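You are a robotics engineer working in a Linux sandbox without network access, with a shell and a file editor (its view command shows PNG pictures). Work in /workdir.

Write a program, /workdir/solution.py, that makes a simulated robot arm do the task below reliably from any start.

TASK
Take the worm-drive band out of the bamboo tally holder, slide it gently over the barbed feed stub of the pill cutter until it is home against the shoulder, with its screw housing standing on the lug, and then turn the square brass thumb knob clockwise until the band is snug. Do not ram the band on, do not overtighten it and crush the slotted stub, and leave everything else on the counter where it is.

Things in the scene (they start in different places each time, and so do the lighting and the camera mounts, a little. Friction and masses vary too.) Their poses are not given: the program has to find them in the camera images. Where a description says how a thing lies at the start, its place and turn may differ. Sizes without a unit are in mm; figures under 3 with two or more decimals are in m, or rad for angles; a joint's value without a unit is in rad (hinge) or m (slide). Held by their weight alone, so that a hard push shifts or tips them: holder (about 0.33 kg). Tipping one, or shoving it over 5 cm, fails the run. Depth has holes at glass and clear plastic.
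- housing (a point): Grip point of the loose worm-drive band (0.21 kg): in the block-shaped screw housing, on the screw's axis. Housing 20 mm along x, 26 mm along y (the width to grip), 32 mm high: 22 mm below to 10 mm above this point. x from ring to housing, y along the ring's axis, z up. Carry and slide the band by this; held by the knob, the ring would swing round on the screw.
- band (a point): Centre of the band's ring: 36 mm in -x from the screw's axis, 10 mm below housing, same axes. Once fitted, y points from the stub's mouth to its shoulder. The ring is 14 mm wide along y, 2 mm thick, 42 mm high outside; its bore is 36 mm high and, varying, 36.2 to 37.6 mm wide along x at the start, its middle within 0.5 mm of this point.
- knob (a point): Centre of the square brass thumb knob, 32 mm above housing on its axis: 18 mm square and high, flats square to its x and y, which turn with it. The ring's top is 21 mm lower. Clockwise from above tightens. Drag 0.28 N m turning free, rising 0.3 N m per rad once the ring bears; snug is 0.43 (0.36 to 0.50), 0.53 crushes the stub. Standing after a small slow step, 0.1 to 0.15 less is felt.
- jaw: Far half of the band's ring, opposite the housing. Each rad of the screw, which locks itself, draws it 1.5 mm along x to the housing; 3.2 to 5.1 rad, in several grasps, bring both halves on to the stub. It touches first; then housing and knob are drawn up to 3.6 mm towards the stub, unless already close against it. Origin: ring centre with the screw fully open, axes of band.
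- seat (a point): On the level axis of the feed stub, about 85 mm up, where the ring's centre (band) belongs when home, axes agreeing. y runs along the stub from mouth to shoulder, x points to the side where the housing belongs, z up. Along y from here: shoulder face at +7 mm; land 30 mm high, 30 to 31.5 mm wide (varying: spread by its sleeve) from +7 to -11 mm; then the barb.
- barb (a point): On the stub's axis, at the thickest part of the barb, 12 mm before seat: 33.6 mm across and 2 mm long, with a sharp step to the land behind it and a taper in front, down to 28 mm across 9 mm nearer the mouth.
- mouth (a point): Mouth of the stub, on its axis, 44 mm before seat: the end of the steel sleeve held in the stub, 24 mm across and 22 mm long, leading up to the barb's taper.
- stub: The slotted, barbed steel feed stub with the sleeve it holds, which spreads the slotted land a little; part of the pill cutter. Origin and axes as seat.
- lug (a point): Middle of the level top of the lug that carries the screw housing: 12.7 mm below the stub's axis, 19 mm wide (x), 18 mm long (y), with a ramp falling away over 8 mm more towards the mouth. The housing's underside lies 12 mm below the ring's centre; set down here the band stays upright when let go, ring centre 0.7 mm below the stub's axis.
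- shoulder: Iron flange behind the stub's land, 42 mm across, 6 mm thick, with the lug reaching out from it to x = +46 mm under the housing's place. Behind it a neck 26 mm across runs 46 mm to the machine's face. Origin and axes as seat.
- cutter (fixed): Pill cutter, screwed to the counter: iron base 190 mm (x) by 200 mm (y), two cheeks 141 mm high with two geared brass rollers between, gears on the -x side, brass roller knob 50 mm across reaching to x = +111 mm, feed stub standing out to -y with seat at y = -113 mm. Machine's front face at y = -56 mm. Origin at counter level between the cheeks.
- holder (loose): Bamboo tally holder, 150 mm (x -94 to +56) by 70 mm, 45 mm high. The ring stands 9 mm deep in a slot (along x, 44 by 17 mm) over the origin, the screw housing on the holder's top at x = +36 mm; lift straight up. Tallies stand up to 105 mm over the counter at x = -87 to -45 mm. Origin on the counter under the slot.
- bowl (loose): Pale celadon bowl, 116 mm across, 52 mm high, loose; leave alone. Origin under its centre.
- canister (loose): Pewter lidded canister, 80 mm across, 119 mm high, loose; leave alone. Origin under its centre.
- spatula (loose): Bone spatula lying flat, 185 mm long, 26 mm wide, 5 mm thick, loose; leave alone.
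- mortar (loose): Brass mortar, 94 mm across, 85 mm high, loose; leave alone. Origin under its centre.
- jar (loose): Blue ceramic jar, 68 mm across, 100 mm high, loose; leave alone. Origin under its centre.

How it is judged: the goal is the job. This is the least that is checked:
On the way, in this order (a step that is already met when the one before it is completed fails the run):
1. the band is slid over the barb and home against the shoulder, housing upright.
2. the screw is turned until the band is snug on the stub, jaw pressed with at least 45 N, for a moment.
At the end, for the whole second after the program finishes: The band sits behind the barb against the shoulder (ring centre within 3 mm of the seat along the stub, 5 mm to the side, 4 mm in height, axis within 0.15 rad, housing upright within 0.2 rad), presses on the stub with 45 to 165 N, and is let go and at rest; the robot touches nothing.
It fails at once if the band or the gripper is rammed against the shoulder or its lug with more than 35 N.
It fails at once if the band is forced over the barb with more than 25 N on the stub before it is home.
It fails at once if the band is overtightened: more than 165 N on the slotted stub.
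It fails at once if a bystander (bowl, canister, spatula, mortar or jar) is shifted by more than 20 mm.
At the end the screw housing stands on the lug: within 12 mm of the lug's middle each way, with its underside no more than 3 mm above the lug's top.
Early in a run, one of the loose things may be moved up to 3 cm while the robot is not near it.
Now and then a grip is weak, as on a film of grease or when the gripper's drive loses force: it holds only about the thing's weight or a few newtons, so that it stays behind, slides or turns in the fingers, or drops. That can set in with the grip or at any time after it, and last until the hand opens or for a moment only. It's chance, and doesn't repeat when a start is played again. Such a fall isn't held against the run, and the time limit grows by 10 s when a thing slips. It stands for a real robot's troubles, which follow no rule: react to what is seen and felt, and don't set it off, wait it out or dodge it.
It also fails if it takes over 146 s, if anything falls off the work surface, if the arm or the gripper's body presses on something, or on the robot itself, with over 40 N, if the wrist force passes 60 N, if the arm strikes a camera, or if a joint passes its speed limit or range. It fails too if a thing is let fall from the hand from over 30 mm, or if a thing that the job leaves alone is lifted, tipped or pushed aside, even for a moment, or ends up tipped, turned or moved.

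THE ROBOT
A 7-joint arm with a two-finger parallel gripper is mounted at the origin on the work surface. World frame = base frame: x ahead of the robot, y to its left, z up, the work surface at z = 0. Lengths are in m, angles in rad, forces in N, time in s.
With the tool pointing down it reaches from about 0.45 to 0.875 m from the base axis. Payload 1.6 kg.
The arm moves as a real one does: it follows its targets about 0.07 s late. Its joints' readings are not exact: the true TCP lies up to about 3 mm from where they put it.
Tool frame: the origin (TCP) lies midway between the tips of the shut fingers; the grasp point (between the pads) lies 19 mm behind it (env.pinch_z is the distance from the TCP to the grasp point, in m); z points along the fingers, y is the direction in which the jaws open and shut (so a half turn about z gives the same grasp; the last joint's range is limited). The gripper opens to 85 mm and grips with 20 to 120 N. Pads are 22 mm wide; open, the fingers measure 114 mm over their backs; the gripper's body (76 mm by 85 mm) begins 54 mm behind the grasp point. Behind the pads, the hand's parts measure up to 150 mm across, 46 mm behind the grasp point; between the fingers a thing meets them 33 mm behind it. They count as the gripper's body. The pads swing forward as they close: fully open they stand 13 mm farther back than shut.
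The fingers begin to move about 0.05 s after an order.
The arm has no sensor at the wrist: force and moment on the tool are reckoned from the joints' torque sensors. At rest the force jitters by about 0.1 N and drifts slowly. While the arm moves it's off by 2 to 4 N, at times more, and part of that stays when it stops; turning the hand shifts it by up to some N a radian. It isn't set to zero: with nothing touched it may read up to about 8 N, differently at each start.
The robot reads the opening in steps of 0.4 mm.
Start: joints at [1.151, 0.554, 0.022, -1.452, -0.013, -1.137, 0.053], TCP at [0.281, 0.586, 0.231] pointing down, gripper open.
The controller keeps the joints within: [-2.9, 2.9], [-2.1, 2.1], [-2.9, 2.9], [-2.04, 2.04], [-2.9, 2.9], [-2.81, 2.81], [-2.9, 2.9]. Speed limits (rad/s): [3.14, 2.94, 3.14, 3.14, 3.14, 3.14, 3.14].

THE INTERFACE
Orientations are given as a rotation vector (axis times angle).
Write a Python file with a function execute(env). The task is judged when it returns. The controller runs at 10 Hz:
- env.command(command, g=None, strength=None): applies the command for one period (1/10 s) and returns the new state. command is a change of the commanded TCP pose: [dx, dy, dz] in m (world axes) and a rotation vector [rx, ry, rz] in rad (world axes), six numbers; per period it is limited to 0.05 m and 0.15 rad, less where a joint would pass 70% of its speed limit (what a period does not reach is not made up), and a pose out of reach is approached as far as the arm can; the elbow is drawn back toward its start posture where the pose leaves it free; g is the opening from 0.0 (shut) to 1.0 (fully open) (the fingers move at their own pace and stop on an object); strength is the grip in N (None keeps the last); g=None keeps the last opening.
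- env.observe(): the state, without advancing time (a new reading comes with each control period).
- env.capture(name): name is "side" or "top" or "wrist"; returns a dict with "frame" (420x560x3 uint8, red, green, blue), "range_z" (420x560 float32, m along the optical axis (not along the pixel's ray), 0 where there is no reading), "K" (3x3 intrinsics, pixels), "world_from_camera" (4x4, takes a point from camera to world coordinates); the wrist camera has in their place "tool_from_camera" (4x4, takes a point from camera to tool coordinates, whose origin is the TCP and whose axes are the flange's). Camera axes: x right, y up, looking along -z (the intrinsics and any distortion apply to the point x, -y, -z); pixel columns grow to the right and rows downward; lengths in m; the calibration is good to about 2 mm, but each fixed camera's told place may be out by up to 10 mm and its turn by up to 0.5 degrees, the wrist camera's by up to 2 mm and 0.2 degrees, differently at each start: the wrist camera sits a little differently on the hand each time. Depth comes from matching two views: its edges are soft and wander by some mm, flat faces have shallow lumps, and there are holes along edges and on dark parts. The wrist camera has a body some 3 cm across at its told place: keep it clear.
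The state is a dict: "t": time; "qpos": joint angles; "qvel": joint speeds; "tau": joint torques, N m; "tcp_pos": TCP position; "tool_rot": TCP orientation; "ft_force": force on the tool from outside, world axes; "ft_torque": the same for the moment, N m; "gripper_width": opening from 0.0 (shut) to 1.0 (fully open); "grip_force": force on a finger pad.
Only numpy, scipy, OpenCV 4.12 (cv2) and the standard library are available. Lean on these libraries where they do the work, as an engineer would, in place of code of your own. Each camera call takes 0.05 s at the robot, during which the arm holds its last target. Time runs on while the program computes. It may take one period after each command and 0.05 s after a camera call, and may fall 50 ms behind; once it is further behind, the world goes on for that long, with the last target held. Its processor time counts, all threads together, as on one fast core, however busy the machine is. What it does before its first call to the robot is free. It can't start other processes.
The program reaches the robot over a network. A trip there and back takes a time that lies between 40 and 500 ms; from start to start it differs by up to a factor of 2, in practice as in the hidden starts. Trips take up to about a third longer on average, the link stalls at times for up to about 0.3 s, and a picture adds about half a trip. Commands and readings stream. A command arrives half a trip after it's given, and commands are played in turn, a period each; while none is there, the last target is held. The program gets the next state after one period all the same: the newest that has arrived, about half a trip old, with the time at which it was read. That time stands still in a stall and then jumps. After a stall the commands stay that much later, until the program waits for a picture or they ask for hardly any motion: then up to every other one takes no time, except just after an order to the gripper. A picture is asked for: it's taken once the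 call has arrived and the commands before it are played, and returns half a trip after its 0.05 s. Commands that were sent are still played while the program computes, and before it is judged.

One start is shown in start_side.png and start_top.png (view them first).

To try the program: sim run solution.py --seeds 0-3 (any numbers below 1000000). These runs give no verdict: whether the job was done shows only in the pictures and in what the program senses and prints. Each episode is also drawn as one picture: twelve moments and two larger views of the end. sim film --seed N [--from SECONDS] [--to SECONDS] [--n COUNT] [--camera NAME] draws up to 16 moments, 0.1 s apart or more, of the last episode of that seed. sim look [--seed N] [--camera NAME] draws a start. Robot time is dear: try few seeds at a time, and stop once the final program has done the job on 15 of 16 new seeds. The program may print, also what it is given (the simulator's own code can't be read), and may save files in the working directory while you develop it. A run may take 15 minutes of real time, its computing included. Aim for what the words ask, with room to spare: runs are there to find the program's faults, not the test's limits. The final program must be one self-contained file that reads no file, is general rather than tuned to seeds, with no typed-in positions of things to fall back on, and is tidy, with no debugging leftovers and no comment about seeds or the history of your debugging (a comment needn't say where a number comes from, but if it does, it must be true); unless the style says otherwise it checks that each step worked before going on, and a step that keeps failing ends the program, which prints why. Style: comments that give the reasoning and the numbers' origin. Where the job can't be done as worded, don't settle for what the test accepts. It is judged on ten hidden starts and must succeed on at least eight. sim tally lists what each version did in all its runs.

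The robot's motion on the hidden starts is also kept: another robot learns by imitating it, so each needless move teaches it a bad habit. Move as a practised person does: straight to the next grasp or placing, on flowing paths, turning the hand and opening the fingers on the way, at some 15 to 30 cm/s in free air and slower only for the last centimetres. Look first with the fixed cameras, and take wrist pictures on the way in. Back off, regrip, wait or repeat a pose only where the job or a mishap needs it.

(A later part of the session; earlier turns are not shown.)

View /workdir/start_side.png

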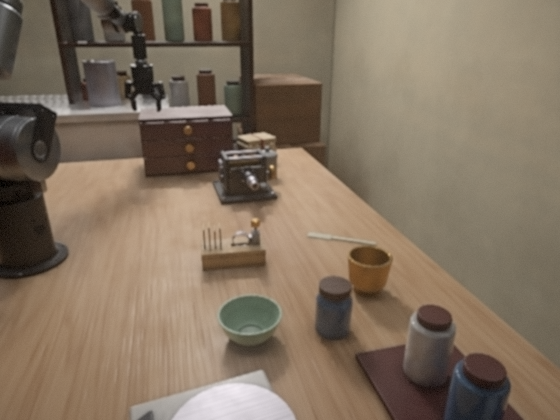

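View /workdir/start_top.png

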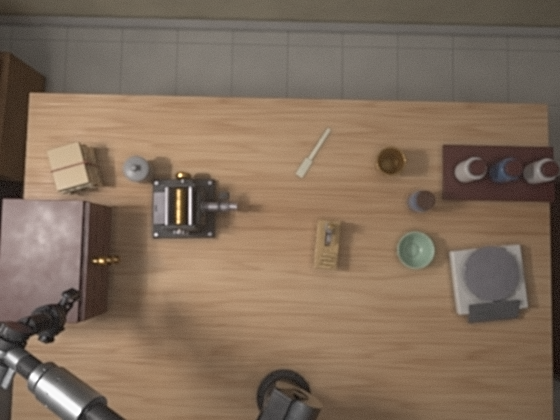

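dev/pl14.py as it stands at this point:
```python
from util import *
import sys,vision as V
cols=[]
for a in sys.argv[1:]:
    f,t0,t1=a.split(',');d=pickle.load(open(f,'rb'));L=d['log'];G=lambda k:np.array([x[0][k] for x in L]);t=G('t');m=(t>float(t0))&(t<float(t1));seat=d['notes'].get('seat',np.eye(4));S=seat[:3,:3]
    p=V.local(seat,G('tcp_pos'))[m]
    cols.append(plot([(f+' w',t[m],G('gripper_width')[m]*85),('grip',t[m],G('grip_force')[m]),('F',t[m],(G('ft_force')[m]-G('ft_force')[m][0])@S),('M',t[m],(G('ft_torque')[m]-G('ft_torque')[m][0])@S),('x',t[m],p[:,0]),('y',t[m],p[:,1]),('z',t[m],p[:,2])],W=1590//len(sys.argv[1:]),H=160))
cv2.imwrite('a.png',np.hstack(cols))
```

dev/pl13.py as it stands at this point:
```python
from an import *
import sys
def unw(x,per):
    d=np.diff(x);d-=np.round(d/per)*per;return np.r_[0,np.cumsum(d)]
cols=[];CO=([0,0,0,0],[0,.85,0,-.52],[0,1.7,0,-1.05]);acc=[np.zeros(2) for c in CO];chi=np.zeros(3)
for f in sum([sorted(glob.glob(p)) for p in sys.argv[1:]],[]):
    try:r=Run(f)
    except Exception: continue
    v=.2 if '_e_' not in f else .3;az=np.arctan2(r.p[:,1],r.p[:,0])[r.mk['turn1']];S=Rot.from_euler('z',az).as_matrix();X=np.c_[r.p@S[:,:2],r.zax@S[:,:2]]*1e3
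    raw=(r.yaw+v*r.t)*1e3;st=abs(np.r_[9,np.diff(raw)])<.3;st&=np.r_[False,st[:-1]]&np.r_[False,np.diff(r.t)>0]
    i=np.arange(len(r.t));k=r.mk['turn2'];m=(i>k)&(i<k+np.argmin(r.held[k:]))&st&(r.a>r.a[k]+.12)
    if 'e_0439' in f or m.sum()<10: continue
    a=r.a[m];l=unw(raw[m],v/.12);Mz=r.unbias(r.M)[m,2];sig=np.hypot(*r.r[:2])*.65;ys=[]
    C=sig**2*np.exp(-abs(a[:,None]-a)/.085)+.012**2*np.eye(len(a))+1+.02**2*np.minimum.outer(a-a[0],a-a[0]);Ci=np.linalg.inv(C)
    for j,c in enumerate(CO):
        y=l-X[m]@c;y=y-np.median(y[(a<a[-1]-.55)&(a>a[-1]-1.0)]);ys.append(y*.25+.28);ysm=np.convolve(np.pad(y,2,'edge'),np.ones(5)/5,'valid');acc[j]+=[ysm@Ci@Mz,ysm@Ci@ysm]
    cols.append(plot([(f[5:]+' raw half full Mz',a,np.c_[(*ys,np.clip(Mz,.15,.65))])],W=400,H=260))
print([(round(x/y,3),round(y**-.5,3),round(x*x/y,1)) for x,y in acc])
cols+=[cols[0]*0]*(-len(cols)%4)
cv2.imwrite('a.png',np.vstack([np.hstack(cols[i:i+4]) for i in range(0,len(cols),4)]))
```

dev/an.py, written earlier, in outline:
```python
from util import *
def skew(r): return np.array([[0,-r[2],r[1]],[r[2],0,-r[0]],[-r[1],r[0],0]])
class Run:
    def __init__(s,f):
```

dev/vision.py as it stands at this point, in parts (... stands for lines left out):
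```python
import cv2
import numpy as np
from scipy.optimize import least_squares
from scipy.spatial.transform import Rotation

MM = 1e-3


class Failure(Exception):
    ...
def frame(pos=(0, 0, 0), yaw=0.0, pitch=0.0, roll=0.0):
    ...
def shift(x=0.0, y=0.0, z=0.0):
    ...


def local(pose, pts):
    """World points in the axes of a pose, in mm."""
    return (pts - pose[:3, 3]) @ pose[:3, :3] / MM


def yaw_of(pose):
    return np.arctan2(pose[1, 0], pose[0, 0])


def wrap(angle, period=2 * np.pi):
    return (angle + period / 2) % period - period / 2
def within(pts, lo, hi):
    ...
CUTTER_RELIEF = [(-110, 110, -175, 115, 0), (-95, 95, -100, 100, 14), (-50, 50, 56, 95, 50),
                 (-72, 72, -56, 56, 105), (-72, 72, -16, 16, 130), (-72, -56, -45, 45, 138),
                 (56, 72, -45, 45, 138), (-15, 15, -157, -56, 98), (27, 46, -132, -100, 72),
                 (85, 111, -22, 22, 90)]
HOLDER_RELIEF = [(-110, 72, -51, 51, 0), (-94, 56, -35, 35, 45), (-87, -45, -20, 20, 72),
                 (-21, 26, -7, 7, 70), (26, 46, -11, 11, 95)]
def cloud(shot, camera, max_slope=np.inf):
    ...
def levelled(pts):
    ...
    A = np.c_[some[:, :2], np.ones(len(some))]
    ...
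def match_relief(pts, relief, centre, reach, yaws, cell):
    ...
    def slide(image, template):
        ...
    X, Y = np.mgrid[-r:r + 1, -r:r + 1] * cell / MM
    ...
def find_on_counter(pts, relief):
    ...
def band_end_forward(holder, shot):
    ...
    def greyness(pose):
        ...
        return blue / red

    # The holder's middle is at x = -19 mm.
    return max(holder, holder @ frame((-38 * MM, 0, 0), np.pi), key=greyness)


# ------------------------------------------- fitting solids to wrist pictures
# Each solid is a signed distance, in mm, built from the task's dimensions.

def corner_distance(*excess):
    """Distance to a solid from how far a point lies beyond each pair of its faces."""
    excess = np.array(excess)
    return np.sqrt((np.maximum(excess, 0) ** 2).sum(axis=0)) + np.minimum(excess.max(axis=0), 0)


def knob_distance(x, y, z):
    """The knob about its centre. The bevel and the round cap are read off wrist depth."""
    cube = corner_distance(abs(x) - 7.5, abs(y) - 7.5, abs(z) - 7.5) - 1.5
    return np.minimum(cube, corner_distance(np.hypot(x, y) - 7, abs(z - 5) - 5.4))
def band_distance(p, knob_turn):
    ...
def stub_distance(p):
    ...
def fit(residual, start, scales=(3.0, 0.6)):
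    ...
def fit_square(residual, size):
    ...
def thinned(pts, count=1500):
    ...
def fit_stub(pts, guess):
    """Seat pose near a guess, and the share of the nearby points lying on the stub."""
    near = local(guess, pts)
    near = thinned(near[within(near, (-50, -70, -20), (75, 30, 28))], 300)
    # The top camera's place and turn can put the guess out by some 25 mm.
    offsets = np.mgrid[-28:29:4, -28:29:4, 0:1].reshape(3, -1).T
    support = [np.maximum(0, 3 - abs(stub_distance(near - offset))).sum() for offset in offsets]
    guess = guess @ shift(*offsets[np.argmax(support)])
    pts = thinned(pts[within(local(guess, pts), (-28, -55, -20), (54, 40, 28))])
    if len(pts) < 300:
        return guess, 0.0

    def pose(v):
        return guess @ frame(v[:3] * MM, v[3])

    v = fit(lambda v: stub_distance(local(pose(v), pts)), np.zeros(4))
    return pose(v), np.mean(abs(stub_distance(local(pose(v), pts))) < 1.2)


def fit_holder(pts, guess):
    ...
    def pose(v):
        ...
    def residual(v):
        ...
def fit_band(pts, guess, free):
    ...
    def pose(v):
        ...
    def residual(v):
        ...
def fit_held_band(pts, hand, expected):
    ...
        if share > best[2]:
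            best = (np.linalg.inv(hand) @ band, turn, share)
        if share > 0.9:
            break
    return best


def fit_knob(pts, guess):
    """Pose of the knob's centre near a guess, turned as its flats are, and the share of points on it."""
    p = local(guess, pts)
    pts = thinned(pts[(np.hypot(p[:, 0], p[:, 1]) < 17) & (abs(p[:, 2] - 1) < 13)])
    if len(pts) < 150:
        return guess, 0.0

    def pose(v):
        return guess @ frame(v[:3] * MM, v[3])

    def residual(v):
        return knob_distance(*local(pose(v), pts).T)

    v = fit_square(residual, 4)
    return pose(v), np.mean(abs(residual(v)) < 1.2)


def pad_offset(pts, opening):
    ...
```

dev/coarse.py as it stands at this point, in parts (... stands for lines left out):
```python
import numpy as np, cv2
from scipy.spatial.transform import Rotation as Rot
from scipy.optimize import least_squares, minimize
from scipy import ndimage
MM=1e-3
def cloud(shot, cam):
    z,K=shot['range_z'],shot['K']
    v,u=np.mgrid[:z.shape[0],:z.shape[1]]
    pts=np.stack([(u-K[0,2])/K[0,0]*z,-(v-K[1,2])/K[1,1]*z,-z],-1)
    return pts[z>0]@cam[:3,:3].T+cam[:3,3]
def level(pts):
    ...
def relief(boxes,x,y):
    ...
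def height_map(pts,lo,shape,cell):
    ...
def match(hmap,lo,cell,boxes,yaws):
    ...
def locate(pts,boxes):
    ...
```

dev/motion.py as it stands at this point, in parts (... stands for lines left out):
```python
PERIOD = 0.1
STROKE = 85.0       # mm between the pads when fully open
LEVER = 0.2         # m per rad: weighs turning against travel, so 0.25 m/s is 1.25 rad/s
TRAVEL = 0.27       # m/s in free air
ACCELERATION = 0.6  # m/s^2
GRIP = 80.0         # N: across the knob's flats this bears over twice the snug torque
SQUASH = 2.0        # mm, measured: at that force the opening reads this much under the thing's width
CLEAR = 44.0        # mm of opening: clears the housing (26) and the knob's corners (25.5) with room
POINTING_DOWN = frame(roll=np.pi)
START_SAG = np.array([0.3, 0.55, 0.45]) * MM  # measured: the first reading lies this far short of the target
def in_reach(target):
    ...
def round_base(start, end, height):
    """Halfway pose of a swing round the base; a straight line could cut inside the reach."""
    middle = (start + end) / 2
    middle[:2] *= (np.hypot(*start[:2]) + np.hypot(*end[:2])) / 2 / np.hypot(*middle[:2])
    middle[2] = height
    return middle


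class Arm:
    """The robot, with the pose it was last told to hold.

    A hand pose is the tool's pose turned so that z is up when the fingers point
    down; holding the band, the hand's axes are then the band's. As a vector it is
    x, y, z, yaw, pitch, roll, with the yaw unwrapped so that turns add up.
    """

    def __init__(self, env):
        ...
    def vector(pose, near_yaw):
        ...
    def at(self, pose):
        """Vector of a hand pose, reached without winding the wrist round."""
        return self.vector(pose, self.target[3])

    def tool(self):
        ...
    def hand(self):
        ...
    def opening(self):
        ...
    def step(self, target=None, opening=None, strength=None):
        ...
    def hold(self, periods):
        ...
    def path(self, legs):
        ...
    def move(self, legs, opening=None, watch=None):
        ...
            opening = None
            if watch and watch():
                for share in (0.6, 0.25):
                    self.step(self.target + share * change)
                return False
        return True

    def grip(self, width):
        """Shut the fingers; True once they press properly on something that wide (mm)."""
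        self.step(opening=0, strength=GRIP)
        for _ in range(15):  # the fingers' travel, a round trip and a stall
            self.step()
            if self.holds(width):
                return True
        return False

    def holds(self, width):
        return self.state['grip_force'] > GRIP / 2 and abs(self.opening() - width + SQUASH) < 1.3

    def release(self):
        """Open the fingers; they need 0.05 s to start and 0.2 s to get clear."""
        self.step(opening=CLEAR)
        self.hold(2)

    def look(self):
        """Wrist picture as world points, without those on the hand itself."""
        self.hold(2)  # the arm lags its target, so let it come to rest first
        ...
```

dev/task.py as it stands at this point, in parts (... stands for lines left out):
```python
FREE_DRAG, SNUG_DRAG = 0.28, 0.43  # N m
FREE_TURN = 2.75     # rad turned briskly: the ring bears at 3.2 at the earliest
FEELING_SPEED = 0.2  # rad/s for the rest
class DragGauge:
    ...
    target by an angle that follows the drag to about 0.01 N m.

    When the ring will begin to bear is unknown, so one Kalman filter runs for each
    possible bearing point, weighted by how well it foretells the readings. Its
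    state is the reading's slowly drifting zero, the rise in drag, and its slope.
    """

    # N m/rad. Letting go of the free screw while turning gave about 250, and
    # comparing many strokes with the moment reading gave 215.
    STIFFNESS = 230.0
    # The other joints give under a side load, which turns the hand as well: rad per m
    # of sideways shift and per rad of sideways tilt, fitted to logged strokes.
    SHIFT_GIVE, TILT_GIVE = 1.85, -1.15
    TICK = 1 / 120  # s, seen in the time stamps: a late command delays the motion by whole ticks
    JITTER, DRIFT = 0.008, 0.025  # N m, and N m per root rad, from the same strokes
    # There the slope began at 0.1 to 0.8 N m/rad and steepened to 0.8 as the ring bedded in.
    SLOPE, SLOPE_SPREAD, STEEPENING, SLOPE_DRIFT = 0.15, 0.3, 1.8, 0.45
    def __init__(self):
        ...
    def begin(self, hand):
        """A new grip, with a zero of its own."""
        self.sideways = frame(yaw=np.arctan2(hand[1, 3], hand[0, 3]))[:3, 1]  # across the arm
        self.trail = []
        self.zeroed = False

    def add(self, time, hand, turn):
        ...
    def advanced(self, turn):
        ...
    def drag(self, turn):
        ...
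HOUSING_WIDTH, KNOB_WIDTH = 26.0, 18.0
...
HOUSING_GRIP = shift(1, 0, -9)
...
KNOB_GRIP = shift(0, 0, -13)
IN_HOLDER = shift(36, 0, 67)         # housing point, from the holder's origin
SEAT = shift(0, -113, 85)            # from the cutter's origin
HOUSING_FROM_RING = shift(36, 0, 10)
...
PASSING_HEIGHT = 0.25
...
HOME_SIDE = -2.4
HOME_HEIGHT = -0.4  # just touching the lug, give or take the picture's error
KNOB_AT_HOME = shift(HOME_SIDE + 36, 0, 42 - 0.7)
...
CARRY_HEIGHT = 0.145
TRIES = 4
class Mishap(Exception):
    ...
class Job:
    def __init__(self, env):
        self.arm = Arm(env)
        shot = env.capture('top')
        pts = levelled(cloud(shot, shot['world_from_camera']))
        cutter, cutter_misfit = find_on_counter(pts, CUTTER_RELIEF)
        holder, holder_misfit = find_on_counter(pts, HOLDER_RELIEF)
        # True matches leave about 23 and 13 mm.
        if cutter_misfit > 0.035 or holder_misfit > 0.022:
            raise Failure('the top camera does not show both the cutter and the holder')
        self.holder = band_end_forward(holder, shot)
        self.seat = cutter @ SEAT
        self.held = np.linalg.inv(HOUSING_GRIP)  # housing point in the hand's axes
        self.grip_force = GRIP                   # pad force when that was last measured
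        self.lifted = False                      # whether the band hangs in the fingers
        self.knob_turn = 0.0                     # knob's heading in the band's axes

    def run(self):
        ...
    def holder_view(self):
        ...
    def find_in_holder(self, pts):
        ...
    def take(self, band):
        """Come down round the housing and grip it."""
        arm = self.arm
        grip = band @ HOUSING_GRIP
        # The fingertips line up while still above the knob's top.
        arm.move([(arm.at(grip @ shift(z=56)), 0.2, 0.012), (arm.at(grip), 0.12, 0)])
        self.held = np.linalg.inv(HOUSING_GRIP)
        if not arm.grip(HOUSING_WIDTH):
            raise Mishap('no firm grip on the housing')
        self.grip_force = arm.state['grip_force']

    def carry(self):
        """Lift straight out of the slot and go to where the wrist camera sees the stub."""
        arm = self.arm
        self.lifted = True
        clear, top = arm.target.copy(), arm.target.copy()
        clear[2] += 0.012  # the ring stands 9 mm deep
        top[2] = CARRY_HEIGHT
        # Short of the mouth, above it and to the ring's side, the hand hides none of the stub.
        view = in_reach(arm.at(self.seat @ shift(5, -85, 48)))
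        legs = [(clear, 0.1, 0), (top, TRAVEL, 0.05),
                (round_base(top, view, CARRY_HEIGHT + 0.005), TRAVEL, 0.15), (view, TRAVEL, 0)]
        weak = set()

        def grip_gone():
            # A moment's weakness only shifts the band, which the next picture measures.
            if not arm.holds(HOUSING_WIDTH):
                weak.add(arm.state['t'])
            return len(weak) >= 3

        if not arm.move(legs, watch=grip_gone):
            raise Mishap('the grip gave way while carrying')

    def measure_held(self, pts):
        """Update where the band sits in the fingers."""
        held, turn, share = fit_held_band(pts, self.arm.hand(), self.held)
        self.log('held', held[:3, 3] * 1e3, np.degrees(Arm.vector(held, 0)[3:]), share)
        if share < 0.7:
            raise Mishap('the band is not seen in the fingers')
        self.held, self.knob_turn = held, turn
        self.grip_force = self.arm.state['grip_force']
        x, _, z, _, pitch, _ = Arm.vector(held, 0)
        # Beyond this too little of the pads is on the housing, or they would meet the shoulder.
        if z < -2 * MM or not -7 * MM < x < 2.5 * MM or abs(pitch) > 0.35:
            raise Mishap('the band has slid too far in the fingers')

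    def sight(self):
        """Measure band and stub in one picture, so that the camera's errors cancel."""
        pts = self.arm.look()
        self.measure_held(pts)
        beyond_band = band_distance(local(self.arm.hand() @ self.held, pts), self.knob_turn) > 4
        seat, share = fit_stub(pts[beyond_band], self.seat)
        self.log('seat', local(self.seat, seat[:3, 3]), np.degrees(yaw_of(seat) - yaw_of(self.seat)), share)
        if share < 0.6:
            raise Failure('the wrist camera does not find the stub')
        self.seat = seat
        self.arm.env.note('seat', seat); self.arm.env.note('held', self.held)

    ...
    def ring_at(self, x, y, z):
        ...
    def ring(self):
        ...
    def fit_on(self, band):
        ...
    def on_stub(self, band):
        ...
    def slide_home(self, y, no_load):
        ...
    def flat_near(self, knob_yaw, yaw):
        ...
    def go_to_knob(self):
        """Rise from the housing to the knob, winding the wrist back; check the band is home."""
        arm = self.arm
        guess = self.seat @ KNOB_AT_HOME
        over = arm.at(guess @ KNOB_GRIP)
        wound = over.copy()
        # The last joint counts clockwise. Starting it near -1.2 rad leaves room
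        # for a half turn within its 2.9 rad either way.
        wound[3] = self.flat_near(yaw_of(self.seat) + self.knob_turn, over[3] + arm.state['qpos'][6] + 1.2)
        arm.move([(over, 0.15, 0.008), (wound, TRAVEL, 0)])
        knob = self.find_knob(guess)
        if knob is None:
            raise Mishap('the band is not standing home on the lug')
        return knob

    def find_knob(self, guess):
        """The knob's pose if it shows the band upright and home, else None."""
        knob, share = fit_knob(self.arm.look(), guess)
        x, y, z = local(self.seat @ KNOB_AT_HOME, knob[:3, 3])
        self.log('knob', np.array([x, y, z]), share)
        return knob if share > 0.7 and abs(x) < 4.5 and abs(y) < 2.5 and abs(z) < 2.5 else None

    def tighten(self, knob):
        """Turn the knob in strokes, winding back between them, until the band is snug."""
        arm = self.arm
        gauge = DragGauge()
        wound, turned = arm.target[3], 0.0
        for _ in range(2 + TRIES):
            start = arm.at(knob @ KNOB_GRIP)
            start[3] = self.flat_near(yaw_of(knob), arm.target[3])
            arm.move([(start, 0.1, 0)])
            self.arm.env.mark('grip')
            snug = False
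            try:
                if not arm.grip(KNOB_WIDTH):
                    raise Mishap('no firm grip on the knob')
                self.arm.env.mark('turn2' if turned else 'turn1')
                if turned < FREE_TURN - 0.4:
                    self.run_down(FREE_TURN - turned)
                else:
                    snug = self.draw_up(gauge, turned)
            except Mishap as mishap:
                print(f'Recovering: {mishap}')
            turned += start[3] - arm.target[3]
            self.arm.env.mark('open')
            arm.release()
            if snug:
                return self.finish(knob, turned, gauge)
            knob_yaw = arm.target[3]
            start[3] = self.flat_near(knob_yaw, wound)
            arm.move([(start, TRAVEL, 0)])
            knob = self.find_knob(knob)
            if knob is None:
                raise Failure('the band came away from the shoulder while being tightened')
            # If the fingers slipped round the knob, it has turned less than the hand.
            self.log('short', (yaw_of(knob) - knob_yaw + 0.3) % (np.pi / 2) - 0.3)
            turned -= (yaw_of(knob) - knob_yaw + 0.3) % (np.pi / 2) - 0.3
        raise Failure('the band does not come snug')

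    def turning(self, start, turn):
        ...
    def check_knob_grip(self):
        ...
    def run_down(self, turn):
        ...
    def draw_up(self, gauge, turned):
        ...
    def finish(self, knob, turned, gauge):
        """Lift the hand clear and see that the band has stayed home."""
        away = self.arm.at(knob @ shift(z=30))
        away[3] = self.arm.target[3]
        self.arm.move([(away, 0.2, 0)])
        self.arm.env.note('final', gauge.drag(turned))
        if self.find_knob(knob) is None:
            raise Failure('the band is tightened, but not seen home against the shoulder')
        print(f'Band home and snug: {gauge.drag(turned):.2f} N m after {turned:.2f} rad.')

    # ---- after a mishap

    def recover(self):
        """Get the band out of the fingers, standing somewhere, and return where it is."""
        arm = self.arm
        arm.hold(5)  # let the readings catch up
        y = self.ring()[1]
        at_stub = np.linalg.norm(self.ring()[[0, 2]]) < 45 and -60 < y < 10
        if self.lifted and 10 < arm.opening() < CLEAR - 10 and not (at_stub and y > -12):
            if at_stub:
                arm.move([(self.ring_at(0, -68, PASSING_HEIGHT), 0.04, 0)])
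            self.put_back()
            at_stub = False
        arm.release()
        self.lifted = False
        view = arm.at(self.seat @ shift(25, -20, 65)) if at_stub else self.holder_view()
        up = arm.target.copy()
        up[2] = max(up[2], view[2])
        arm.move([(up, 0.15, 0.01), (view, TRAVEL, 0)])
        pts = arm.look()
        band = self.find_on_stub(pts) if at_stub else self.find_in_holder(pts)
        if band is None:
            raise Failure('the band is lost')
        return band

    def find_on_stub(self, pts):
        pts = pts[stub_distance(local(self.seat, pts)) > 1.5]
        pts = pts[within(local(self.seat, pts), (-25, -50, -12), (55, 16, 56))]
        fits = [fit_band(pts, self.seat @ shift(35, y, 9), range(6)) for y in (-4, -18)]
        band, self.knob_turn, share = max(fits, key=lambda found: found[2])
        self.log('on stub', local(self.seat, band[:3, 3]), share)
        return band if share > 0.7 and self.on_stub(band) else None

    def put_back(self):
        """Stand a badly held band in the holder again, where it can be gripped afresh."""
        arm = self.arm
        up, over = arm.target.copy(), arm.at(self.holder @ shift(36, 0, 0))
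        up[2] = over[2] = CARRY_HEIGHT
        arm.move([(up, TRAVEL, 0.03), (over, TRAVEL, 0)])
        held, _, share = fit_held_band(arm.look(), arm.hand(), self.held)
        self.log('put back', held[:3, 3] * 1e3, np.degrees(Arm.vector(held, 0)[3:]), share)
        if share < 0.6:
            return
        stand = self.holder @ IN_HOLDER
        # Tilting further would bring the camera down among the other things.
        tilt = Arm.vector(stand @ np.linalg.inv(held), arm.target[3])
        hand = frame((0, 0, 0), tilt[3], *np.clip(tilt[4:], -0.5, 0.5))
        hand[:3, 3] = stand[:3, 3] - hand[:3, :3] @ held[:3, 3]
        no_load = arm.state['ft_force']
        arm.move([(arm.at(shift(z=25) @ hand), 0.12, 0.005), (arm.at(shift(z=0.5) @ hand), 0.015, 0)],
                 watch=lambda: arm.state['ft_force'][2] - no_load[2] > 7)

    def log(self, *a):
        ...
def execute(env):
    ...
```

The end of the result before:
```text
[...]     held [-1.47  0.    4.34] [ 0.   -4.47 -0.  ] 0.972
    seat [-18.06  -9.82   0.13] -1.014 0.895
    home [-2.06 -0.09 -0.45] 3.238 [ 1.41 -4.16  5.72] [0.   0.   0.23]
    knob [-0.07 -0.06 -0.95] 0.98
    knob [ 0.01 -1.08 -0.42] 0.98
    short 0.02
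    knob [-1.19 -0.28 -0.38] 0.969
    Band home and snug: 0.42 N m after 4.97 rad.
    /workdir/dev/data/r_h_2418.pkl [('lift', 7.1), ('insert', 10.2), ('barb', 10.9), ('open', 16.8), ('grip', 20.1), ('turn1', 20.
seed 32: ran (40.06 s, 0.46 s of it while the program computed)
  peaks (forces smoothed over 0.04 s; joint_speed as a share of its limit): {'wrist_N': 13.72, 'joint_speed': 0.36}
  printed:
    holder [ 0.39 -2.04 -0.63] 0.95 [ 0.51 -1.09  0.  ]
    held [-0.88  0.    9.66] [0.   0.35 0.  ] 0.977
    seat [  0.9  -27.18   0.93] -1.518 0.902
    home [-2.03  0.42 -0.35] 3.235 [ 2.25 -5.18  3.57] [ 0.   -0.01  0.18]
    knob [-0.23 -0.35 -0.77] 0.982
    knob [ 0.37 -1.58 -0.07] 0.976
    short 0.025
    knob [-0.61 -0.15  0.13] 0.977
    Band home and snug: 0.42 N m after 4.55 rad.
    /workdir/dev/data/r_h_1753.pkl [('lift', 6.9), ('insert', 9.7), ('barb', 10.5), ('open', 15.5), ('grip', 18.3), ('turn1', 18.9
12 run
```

```bash
cd /workdir/dev; python3 pl14.py data/r_h_2859.pkl,6,15 data/r_h_2955.pkl,6,15 data/r_h_0854.pkl,9.5,24; cp a.png c.png; python3 pl13.py 'data/r_[gh]_*'; cp a.png b.png; cat > j6.py <<'E'
from an import *
import sys
o=[]
for f in sum([sorted(glob.glob(p)) for p in sys.argv[1:]],[]):
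    try:r=Run(f)
    except Exception: continue
    k=np.nonzero(r.held[:-1]&~r.held[1:])[0][-1];M=r.unbias(r.M)[:,2];sig=np.hypot(*r.r[:2])*.65
    o.append((sig,r.d['notes'].get('final',0),M[k-3:k+1].mean(),r.M[k-1:k+1,2].mean()-r.M[k+1:k+3,2].mean()))
o=np.array(sorted(o));print(o);w=1/(o[:,0]**2+.02**2);print(np.average(o,0,w))
E
python3 j6.py 'data/r_[gh]_*'
```

View /workdir/dev/c.png

View /workdir/dev/b.png

```text
[(np.float64(0.126), np.float64(0.015), np.float64(69.4)), (np.float64(0.155), np.float64(0.018), np.float64(73.2)), (np.float64(0.185), np.float64(0.022), np.float64(73.1))]
[[0.021 0.42  0.4   0.425]
 [0.035 0.423 0.436 0.443]
 [0.042 0.438 0.389 0.358]
 [0.051 0.437 0.472 0.425]
 [0.055 0.422 0.37  0.442]
 [0.056 0.422 0.452 0.407]
 [0.064 0.434 0.383 0.464]
 [0.067 0.425 0.462 0.457]
 [0.071 0.428 0.407 0.424]
 [0.078 0.42  0.544 0.407]
 [0.09  0.436 0.255 0.362]
 [0.091 0.424 0.508 0.383]
 [0.092 0.425 0.178 0.288]
 [0.107 0.433 0.37  0.366]
 [0.109 0.416 0.399 0.366]
 [0.111 0.426 0.447 0.358]
 [0.118 0.445 0.476 0.446]
 [0.119 0.428 0.517 0.415]
 [0.119 0.435 0.231 0.358]
 [0.12  0.433 0.352 0.405]
 [0.126 0.452 0.286 0.45 ]]
[0.055 0.427 0.409 0.414]
```

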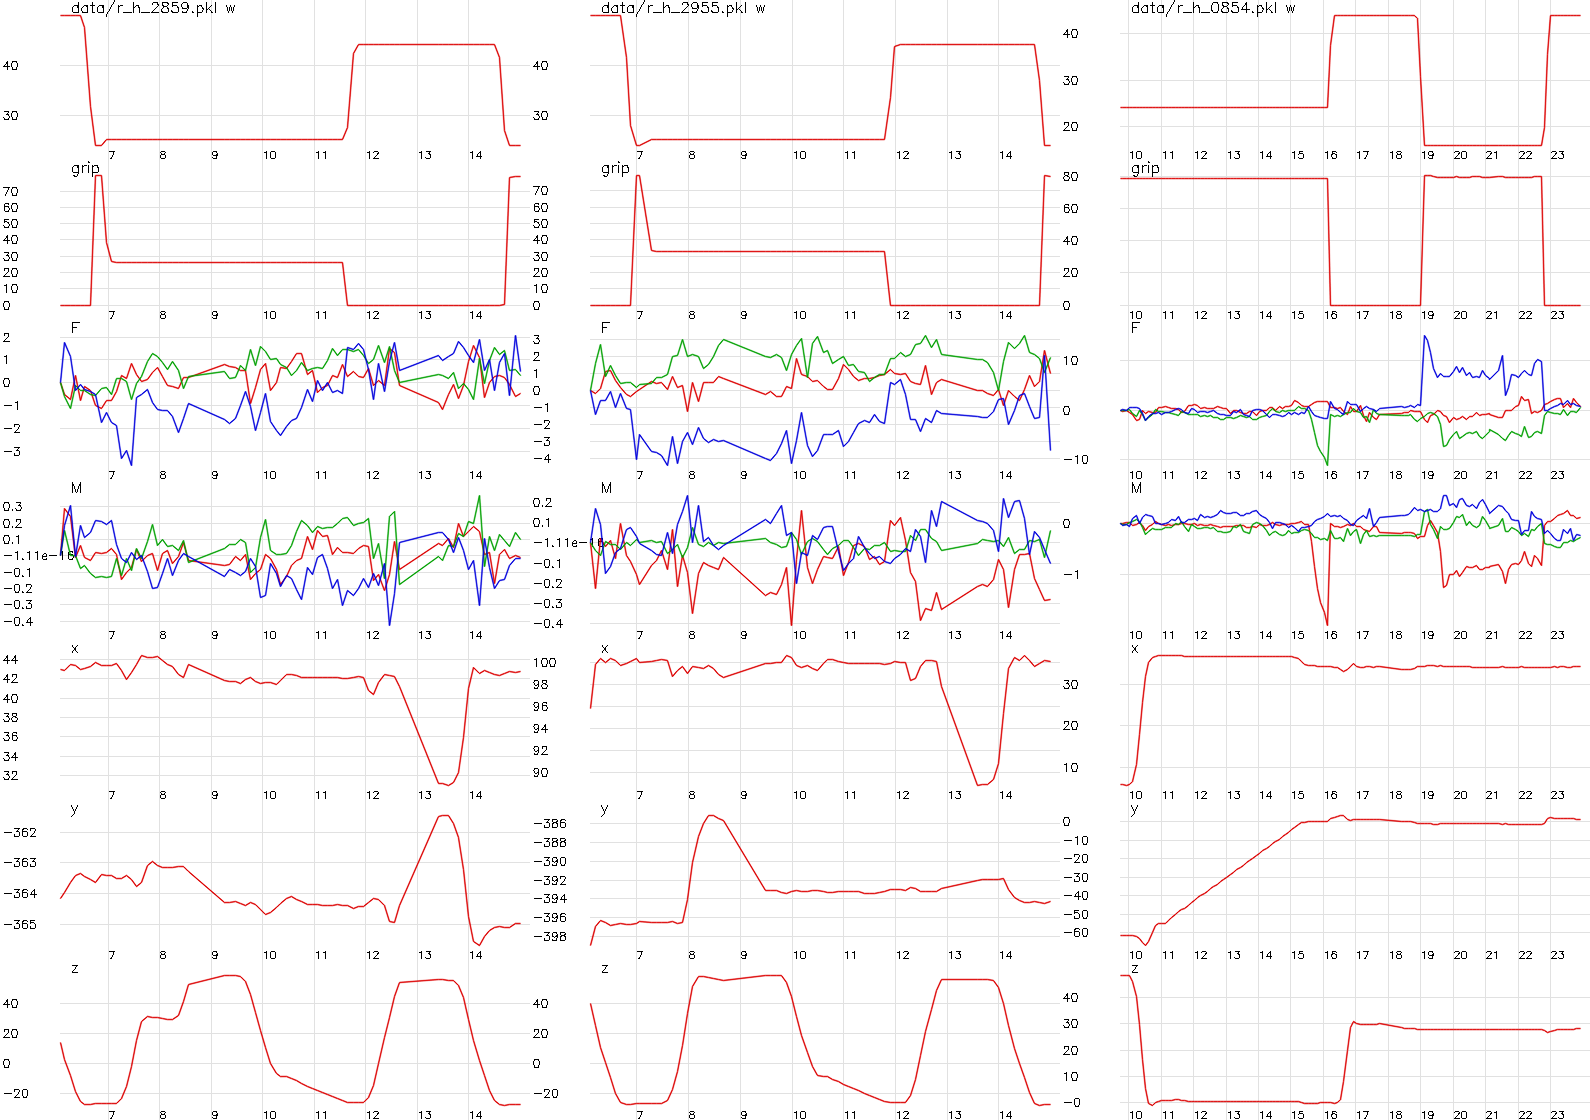

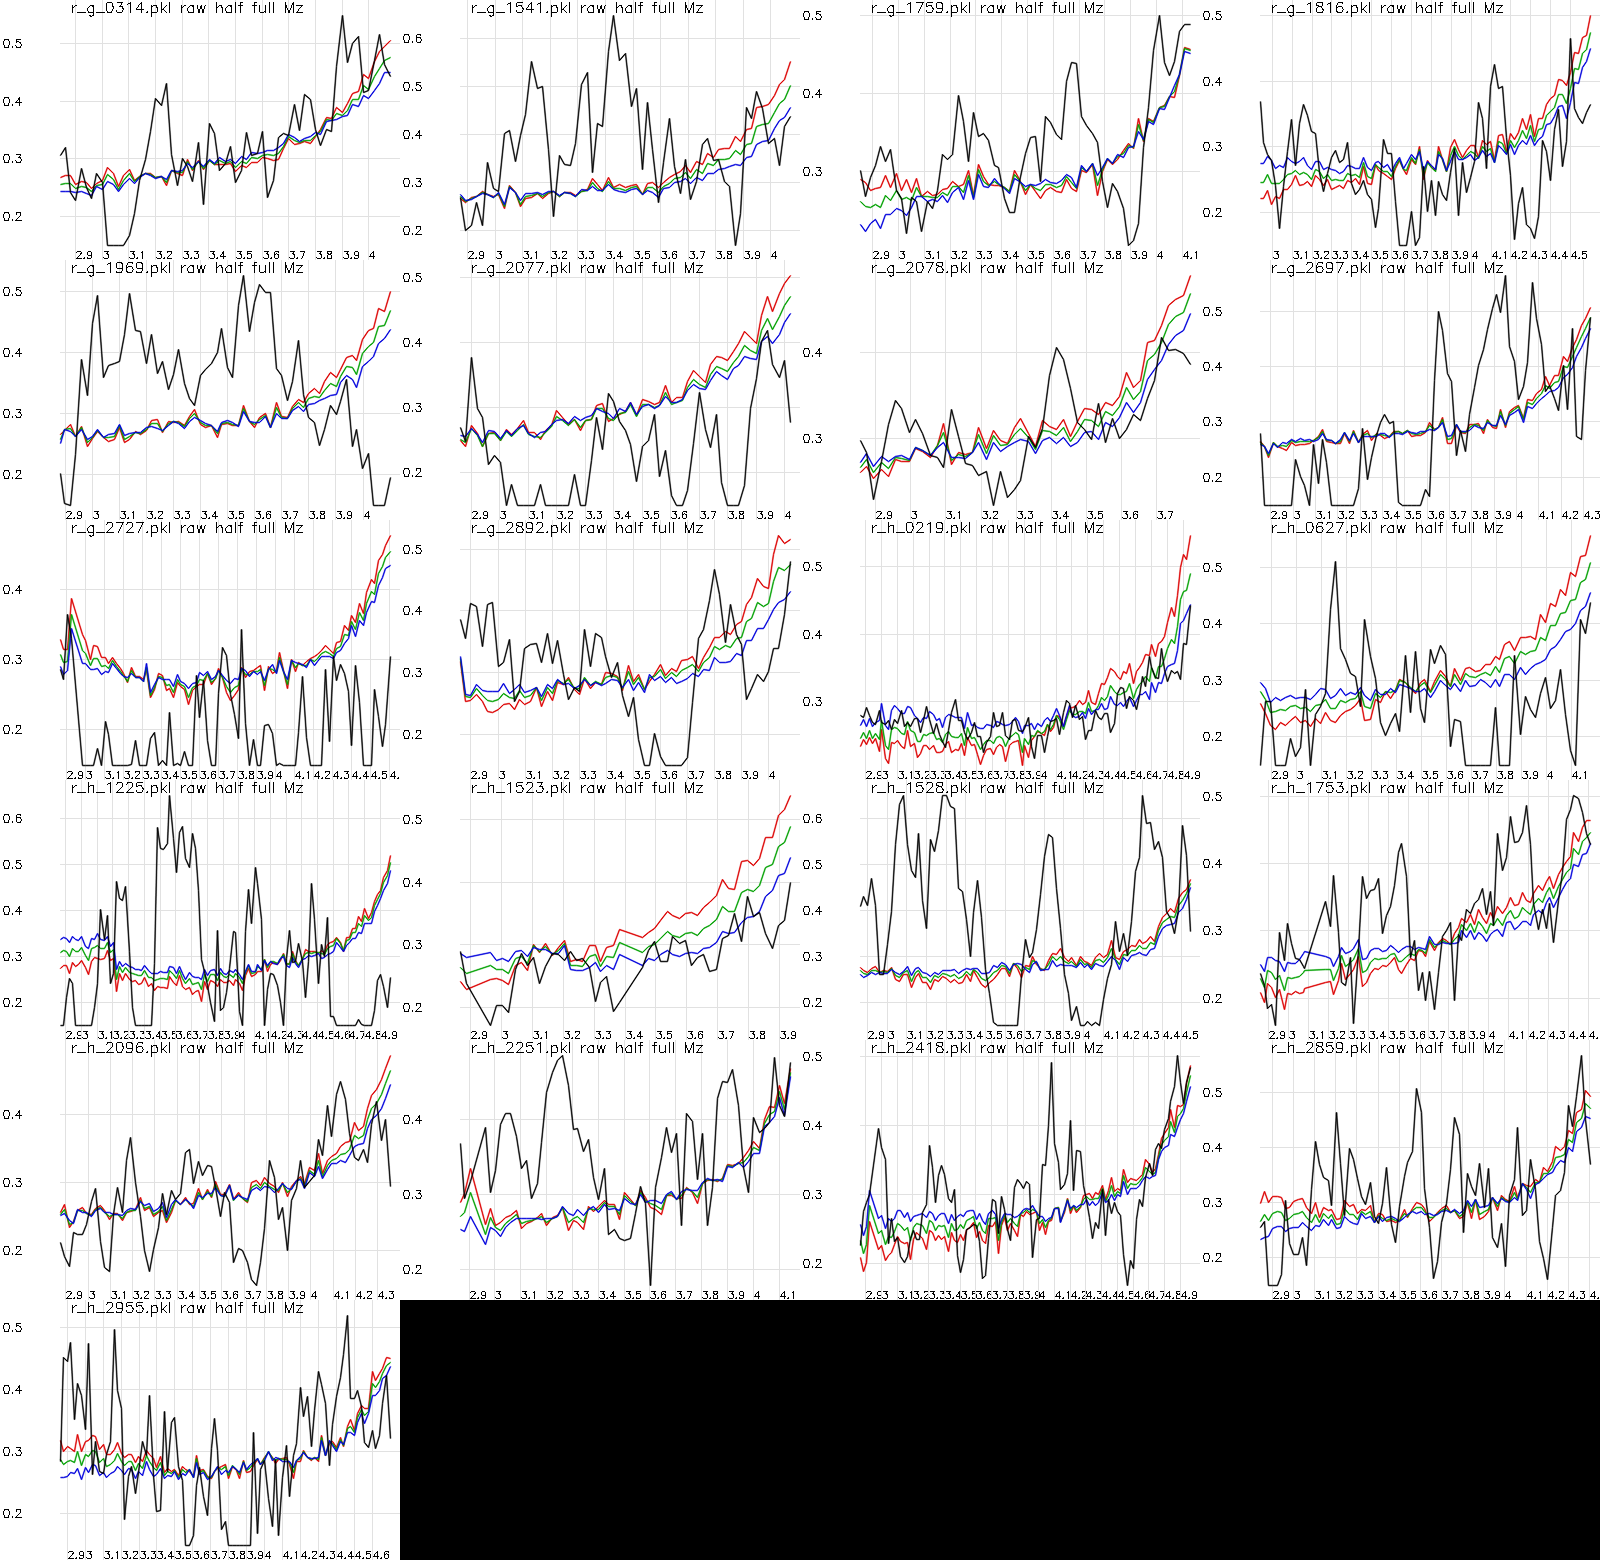

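```bash
cd /workdir/dev; python3 - <<'E'
s=open('vision.py').read()
s=s.replace("from scipy.optimize","from scipy import ndimage\nfrom scipy.optimize")
s=s.replace("(-50, -70, -20), (75, 30, 28))","(-55, -80, -20), (80, 30, 28))").replace("some 25 mm.\n    offsets = np.mgrid[-28:29:4, -28:29:4","some 30 mm.\n    offsets = np.mgrid[-32:33:4, -40:33:4")
s=s.replace("def yaw_of(",'''def azimuth(pos):
    return np.arctan2(pos[1], pos[0])


def yaw_of(''').replace("return np.arctan2(pose[1, 0], pose[0, 0])","return azimuth(pose[:, 0])")
s=s.replace("def fit_knob(",'''def fit_fallen_band(pts, near):
    """Housing pose and knob turn of a band lying or standing loose among pts, or None."""
    cells = np.round((pts[:, :2] - near[:2]) / 0.004).astype(int) + 75
    inside = within(cells, -1, 151)
    pts, cells = pts[inside], tuple(cells[inside].T)
    taken = np.zeros((151, 151), int)
    np.add.at(taken, cells, 1)
    labels = ndimage.label(ndimage.binary_dilation(taken > 2))[0][cells]
    lumps = [pts[labels == label] for label in np.unique(labels) if label]
    lumps = [lump for lump in lumps if len(lump) > 250 and 0.025 < np.ptp(lump[:, :2], axis=0).max() < 0.1]
    for lump in sorted(lumps, key=lambda lump: np.linalg.norm(lump.mean(axis=0)[:2] - near[:2]))[:3]:
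        top = [*lump[:, :2].mean(axis=0), np.percentile(lump[:, 2], 97)]
        # It rests on either side, or upright on ring and housing. Each offset leads
        # from the middle of what is then seen, at its top's height, to the housing point.
        rests = [frame(roll=np.pi / 2) @ shift(8, -13, -4), frame(roll=-np.pi / 2) @ shift(8, 13, -4),
                 shift(7, 0, -42) @ frame(pitch=STANDING_PITCH)]
        guesses = [frame(top, yaw) @ rest for rest in rests for yaw in np.radians(np.arange(0, 360, 15))]
        some = thinned(lump, 200)
        guesses.sort(key=lambda guess: np.minimum(abs(band_distance(local(guess, some), 0)), 8).sum())
        fits = [fit_band(thinned(lump, 500), guess, range(6)) for guess in guesses[:5]]
        band, turn, share = max(fits, key=lambda found: found[2])
        print('lump', len(lump), [round(f[2], 2) for f in fits], band[:3, 3], np.degrees(Arm.vector(band, 0)[3:]))  #DEV
        if share > 0.75:
            return band, turn
    return None


def fit_knob(''')
s=s.replace("# Each solid is a signed distance, in mm, built from the task's dimensions.\n","""# Each solid is a signed distance, in mm, built from the task's dimensions.

# On a flat surface the ring reaches 9 mm below the housing, 46 mm from its outer edge.
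STANDING_PITCH = 0.2

""")
open('vision.py','w').write(s)

s=open('motion.py').read()
s=s.replace('''"""Vector of a hand pose, reached without winding the wrist round."""
        return self.vector(pose, self.target[3])''','''"""Vector of a hand pose. The last joint is at mid range when the yaw is the azimuth."""
        return self.vector(pose, azimuth(pose[:3, 3]))''')
s=s.replace("self.step(opening=0, strength=GRIP)","self.step(opening=max(width - 26, 0), strength=GRIP)")
s=s.replace('''    def release(self):
        """Open the fingers; they need 0.05 s to start and 0.2 s to get clear."""
        self.step(opening=CLEAR)''','''    def release(self, opening=CLEAR):
        """Open the fingers; they need 0.05 s to start and 0.2 s to get clear."""
        self.step(opening=opening)''')
s=s.replace("def grip(self, width):","def grip(self, width, slack=1.3):").replace("if self.holds(width):","if self.holds(width, slack):").replace("def holds(self, width):","def holds(self, width, slack=1.3):").replace("SQUASH) < 1.3","SQUASH) < slack")
s=s.replace('''class Arm:
''','''def has_room(hand, opening, obstacles):
    """Whether the hand can come in along its fingers to a pose without meeting those points.

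    Fingers, links, body and camera, at the task's sizes with 5 mm or more to spare.
    """
    x, y, z = local(hand, obstacles).T
    met = (((abs(x) < 16) & (abs(y) < opening / 2 + 20) & (z > -3))
           | ((abs(x) < 25) & (abs(y) < 80) & (z > 40))
           | ((np.hypot(x, y) < 65) & (z > 65))
           | ((x > 0) & (x < 105) & (abs(y) < 45) & (z > 115)))
    return met.sum() < 5  # a few are stray readings


class Arm:
''',1)
open('motion.py','w').write(s)

s=open('task.py').read()
s=s.replace("    STIFFNESS = 230.0","    STIFFNESS = 215.0").replace("""    # N m/rad. Letting go of the free screw while turning gave about 250, and
    # comparing many strokes with the moment reading gave 215.
""","""    # N m/rad, from comparing many logged strokes with the moment reading.
""").replace("frame(yaw=np.arctan2(hand[1, 3], hand[0, 3]))","frame(yaw=azimuth(hand[:3, 3]))")
s=s.replace("shift(5, -85, 48)","shift(5, -95, 48)")
s=s.replace("        self.seat = cutter @ SEAT\n","        self.seat = cutter @ SEAT\n        self.tall_things = thinned(pts[pts[:, 2] > 0.025], 10000)\n")
s=s.replace("        self.lifted = False                      #","        self.last_held = self.holder[:3, 3]      # where the hand last had the band\n        self.lifted = False                      #")
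s=s.replace("""            if not arm.holds(HOUSING_WIDTH):
                weak.add(arm.state['t'])
""","""            if arm.holds(HOUSING_WIDTH):
                self.last_held = arm.state['tcp_pos']
            else:
                weak.add(arm.state['t'])
""")
s=s.replace("""        clear, top = arm.target.copy(), arm.target.copy()
""","""        self.last_held = arm.state['tcp_pos']
        clear, top = arm.target.copy(), arm.target.copy()
""")
s=s.replace("""(arm.at(grip), 0.12, 0)])""","""(arm.at(grip), 0.12, 0)], CLEAR + 6)""")
# knob checks
s=s.replace('''    def find_knob(self, guess):
        """The knob's pose if it shows the band upright and home, else None."""''','''    def find_knob(self, guess, play):
        """The knob's pose if it shows the band upright and within play (mm) of home, else None."""''').replace("abs(y) < 2.5 and abs(z) < 2.5","abs(y) < play and abs(z) < 3")
s=s.replace("knob = self.find_knob(guess)","knob = self.find_knob(guess, 3)").replace("""            knob = self.find_knob(knob)
""","""            # Still loose, the band may spring back as far as the barb; the next stroke pushes it home.
            knob = self.find_knob(knob, 6)
""").replace("if self.find_knob(knob) is None","if self.find_knob(knob, 2.5) is None").replace("came away from the shoulder while","came off its place while")
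a=s.index("    def recover(self)");b=s.index("    def find_on_stub")
s=s[:a]+'''    def recover(self):
        """Get the band out of the fingers, standing somewhere, and return where it is."""
        arm = self.arm
        arm.hold(5)  # let the readings catch up
        x, y, z = self.ring()
        at_stub = np.hypot(x, z) < 45 and -60 < y < 10
        carried_by_lug = at_stub and y > -12
        if self.lifted and not carried_by_lug and arm.opening() > KNOB_WIDTH - SQUASH - 2:
            if at_stub:
                arm.move([(self.ring_at(0, -68, PASSING_HEIGHT), 0.04, 0)])
            self.put_back()
            at_stub = False
        arm.release()
        self.lifted = False
        band = None
        if at_stub:
            self.last_held = arm.state['tcp_pos']
            band = self.find_on_stub(self.look_from(arm.at(self.seat @ shift(25, -20, 65))))
        elif np.linalg.norm((self.last_held - self.holder[:3, 3])[:2]) < 0.05:
            band = self.find_in_holder(self.look_from(self.holder_view()))
        return self.pick_up_fallen() if band is None else band

    def look_from(self, view):
        """Rise clear of whatever is between the fingers, go to a view and take its picture."""
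        up = self.arm.target.copy()
        up[2] = max(up[2], min(view[2], CARRY_HEIGHT))
        self.arm.move([(up, 0.15, 0.02), (view, TRAVEL, 0)])
        return self.arm.look()

'''+s[b:]
s=s.replace("""        arm.move([(up, TRAVEL, 0.03), (over, TRAVEL, 0)])
""","""        arm.move([(up, TRAVEL, 0.03), (over, TRAVEL, 0)], watch=self.note_place)
""").replace("""        held, _, share = fit_held_band(arm.look(), arm.hand(), self.held)
""","""        held, _, share = fit_held_band(arm.look(), arm.hand(), self.held)
        self.note_place()
""").replace("""            if arm.holds(HOUSING_WIDTH):
                self.last_held = arm.state['tcp_pos']
            else:
                weak""","""            self.note_place()
            if not arm.holds(HOUSING_WIDTH):
                weak""").replace("    def measure_held(self",'''    def note_place(self):
        """Remember where the fingers last had something between them, in case it falls."""
        if self.arm.opening() > KNOB_WIDTH - SQUASH - 2:
            self.last_held = self.arm.state['tcp_pos']

    def measure_held(self''').replace("        self.last_held = arm.state['tcp_pos']\n        clear, top","        self.note_place()\n        clear, top").replace("""        pts = self.arm.look()
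        self.measure_held(pts)""","""        pts = self.arm.look()
        self.note_place()
        self.measure_held(pts)""")
b=s.index("    def log(")
s=s[:b]+'''    # ---- after a fall

    def pick_up_fallen(self):
        """Find the fallen band, stand it up if need be, and return its pose."""
        for _ in range(3):
            band, obstacles, counter = self.search()
            if band[2, 2] > 0.85:
                grip = band @ HOUSING_GRIP
                if abs(wrap(yaw_of(grip) - azimuth(grip[:3, 3]))) > 2.7 or not has_room(grip, CLEAR, obstacles):
                    raise Failure('the fallen band stands where the hand cannot grip it')
                return band
            if abs(band[2, 1]) < 0.9:
                raise Failure('the fallen band neither stands nor lies flat')
            self.stand_up(band, obstacles, counter)
        raise Failure('the fallen band will not stand up')

    def search(self):
        """The fallen band's pose, the points of all else about it, and those of the bare counter."""
        for place in (self.last_held, self.holder[:3, 3], (self.seat @ shift(y=-60))[:3, 3]):
            # The camera's clear view lies outward of the fingers.
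            view = frame((*place[:2], 0.2), azimuth(place)) @ shift(x=-50)
            pts = self.look_from(in_reach(self.arm.at(view)))
            raised = levelled(pts)[:, 2] > 0.0035  # the spatula is 5 mm thick
            things = pts[raised]
            holder = local(fit_holder(things, self.holder), things)
            cutter = local(self.seat @ np.linalg.inv(SEAT), things)
            known = (within(holder, (-99, -40, -9), (61, 40, 49)) | within(holder, (-99, -30, 0), (-38, 30, 115))
                     | within(cutter, (-100, -105, -9), (100, 105, 19)) | within(cutter, (-115, -66, 0), (115, 105, 150))
                     | (stub_distance(local(self.seat, things)) < 4))
            found = fit_fallen_band(things[~known & (things[:, 2] > 0.007)], place)
            if found:
                band, self.knob_turn = found
                others = things[band_distance(local(band, things), self.knob_turn) > 8]
                return band, thinned(others, 10000), thinned(pts[~raised], 10000)
        raise Failure('the band has fallen and is not to be found')

    @staticmethod
    def span_grip(side, lean, flip):
        """Hand pose, in the band's axes, that grips it endwise: from the ring's far side to the housing.

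        That is the grip left when the band lies on its side, with side (+-1) times its
        y upward. The hand leans by lean from there towards the knob; flip (+-1) picks
        the hand's half turn. At this opening the pads stand about 7 mm behind the
        TCP, so their tips reach 3 mm past the ring's middle and clear the counter.
        """
        return (shift(-23, 0, -8) @ frame(roll=side * (lean - np.pi / 2))
                @ frame(yaw=flip * np.pi / 2) @ shift(z=-10))

    def stand_up(self, band, obstacles, counter):
        """Right a band lying on its side, with the hand leaning 45 degrees one way and then the other.

        The arm can lean the hand that far only across its own plane, so the band
        must first lie along the arm, and with room about it.
        """
        side = np.sign(band[2, 1])
        band = frame(band[:3, 3], yaw_of(band), 0, side * np.pi / 2)
        obstacles_and_tall = np.vstack([obstacles, self.tall_things])
        spots = np.mgrid[-0.24:0.25:0.02, -0.24:0.25:0.02].reshape(2, -1).T
        for spot in band[:2, 3] + spots[np.argsort(np.hypot(*spots.T))]:
            floor = counter[np.hypot(*(counter[:, :2] - spot).T) < 0.05, 2]
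            crowded = (np.hypot(*(obstacles[:, :2] - spot).T) < 0.07).sum() >= 5
            if crowded or len(floor) < 100 or not 0.52 < np.hypot(*spot) < 0.75:
                continue
            turn = wrap(azimuth(spot) - yaw_of(band))
            in_place = np.allclose(spot, band[:2, 3]) and abs(turn) < 0.5
            ground = frame((*spot, np.median(floor)), yaw_of(band) if in_place else azimuth(spot))
            lying = ground @ shift(z=13.5) @ frame(roll=side * np.pi / 2)
            standing = ground @ shift(z=25.5) @ frame(pitch=STANDING_PITCH)
            flip = 1 if turn > 0 else -1  # keeps the last joint within a quarter turn of mid range
            upright, leaning = self.span_grip(side, 0, flip), self.span_grip(side, np.pi / 4, flip)
            if all(has_room(pose @ leaning, STROKE, obstacles_and_tall) for pose in (lying, standing)):
                break
        else:
            raise Failure('there is no room to stand the fallen band up')
        if not in_place:
            if not has_room(band @ upright, STROKE, obstacles):
                raise Failure('the fallen band lies where the hand cannot grip it')
            self.transfer(band @ upright, lying @ upright, CARRY_HEIGHT)
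        self.transfer(lying @ leaning, standing @ leaning, 0.05)
        self.last_held = ground[:3, 3]

    def transfer(self, grip, place, height):
        """Grip the band endwise, carry it at that height, set it down and draw the hand back."""
        arm = self.arm
        span = 66.0  # mm from the ring's far side to the housing's face
        arm.move([(arm.at(grip @ shift(z=45)), 0.2, 0.02), (arm.at(grip), 0.06, 0)], STROKE)
        if arm.grip(span, slack=3):
            up, over = arm.at(grip), arm.at(place)
            up[2] = over[2] = height
            arm.move([(up, 0.15, 0.02), (over, 0.15, 0.02), (arm.at(place), 0.06, 0)])
        arm.release(STROKE)
        arm.move([(arm.at(frame(arm.target[:3], *arm.target[3:]) @ shift(z=55)), 0.15, 0)])

'''+s[b:]
open('task.py','w').write(s)
E
cat > inject.py <<'E'


_carry=Job.carry;_n=[0]
def _bad_carry(self):
    _n[0]+=1
    if _n[0]==1:
        env=self.arm.env;cmd=env.command;k=[0];AT=int(self.arm.state['ft_force'][0]*1000)%len(WHEN);print('drop at',WHEN[AT])
        def command(c,g=None,strength=None):
            k[0]+=1
            if k[0]==WHEN[AT]: g=.4
            if k[0]==WHEN[AT]+2: g=0
            return cmd(c,g,strength)
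        env.command=command
    _carry(self)
Job.carry=_bad_carry
_sight=Job.sight
def _stop(self):
    _sight(self)
    if _n[0]>1: raise Failure('test over: carried again')
Job.sight=_stop
E
(cat vision.py motion.py task.py; echo 'WHEN=[13]'; cat inject.py wrap.py) | sed 's/TAG/i/' > run.py; cd ..; sim run dev/run.py --seeds 40-41 | cut -c1-170
```

```text
seed 40: stopped at 18.82 s: the force at the wrist passed 60 N (18.82 s, 2.05 s of it while the program computed)
  peaks (forces smoothed over 0.04 s; joint_speed as a share of its limit): {'wrist_N': 61.31, 'joint_speed': 0.2}
  printed:
    holder [-0.5  -2.68 -0.59] 0.952 [-0.08 -2.02  0.  ]
    drop at 13
    held [-1.  0.  9.] [0. 0. 0.] 0.0
    Recovering: the band is not seen in the fingers
    lump 2272 [np.float64(0.31), np.float64(0.3), np.float64(0.31), np.float64(0.3), np.float64(0.31)] [ 0.58 -0.11  0.03] [152.64  26.68 -13.25]
    lump 494 [np.float64(0.63), np.float64(0.54), np.float64(0.5), np.float64(0.67), np.float64(0.64)] [ 0.53 -0.02  0.1 ] [  5.77 -42.25 -93.94]
    lump 5119 [np.float64(0.04), np.float64(0.04), np.float64(0.03), np.float64(0.03), np.float64(0.03)] [ 0.46 -0.42  0.01] [180.    11.46   0.  ]
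    lump 2627 [np.float64(0.33), np.float64(0.27), np.float64(0.34), np.float64(0.33), np.float64(0.27)] [ 0.56 -0.11  0.03] [167.17  15.98  -3.55]
    lump 1383 [np.float64(0.76), np.float64(0.48), np.float64(0.67), np.float64(0.45), np.float64(0.67)] [ 0.4  -0.53  0.01] [-85.16   2.25  98.8 ]
    /workdir/dev/data/r_i_0904.pkl [('lift', 7.6)]
seed 41: ran (13.28 s, 1.04 s of it while the program computed)
  peaks (forces smoothed over 0.04 s; joint_speed as a share of its limit): {'wrist_N': 5.4, 'joint_speed': 0.29}
  printed:
    holder [ 1.01 -2.51 -0.68] 0.944 [ 1.45 -0.69  0.  ]
    drop at 13
    held [-1.  0.  9.] [0. 0. 0.] 0.0
    Recovering: the band is not seen in the fingers
    lump 1066 [np.float64(0.53), np.float64(0.55), np.float64(0.52), np.float64(0.53), np.float64(0.55)] [ 0.73 -0.02  0.02] [148.14  -4.42  -2.69]
    lump 672 [np.float64(0.84), np.float64(0.84), np.float64(0.84), np.float64(0.76), np.float64(0.75)] [ 0.78 -0.01  0.01] [107.68  46.95 -90.3 ]
    Stopped: the fallen band neither stands nor lies flat
    /workdir/dev/data/r_i_0529.pkl [('lift', 6.5)]
seed 40 drawn, picture: /workdir/pics/film_54_40.png
seed 41 drawn, picture: /workdir/pics/film_54_41.png
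2 run
```

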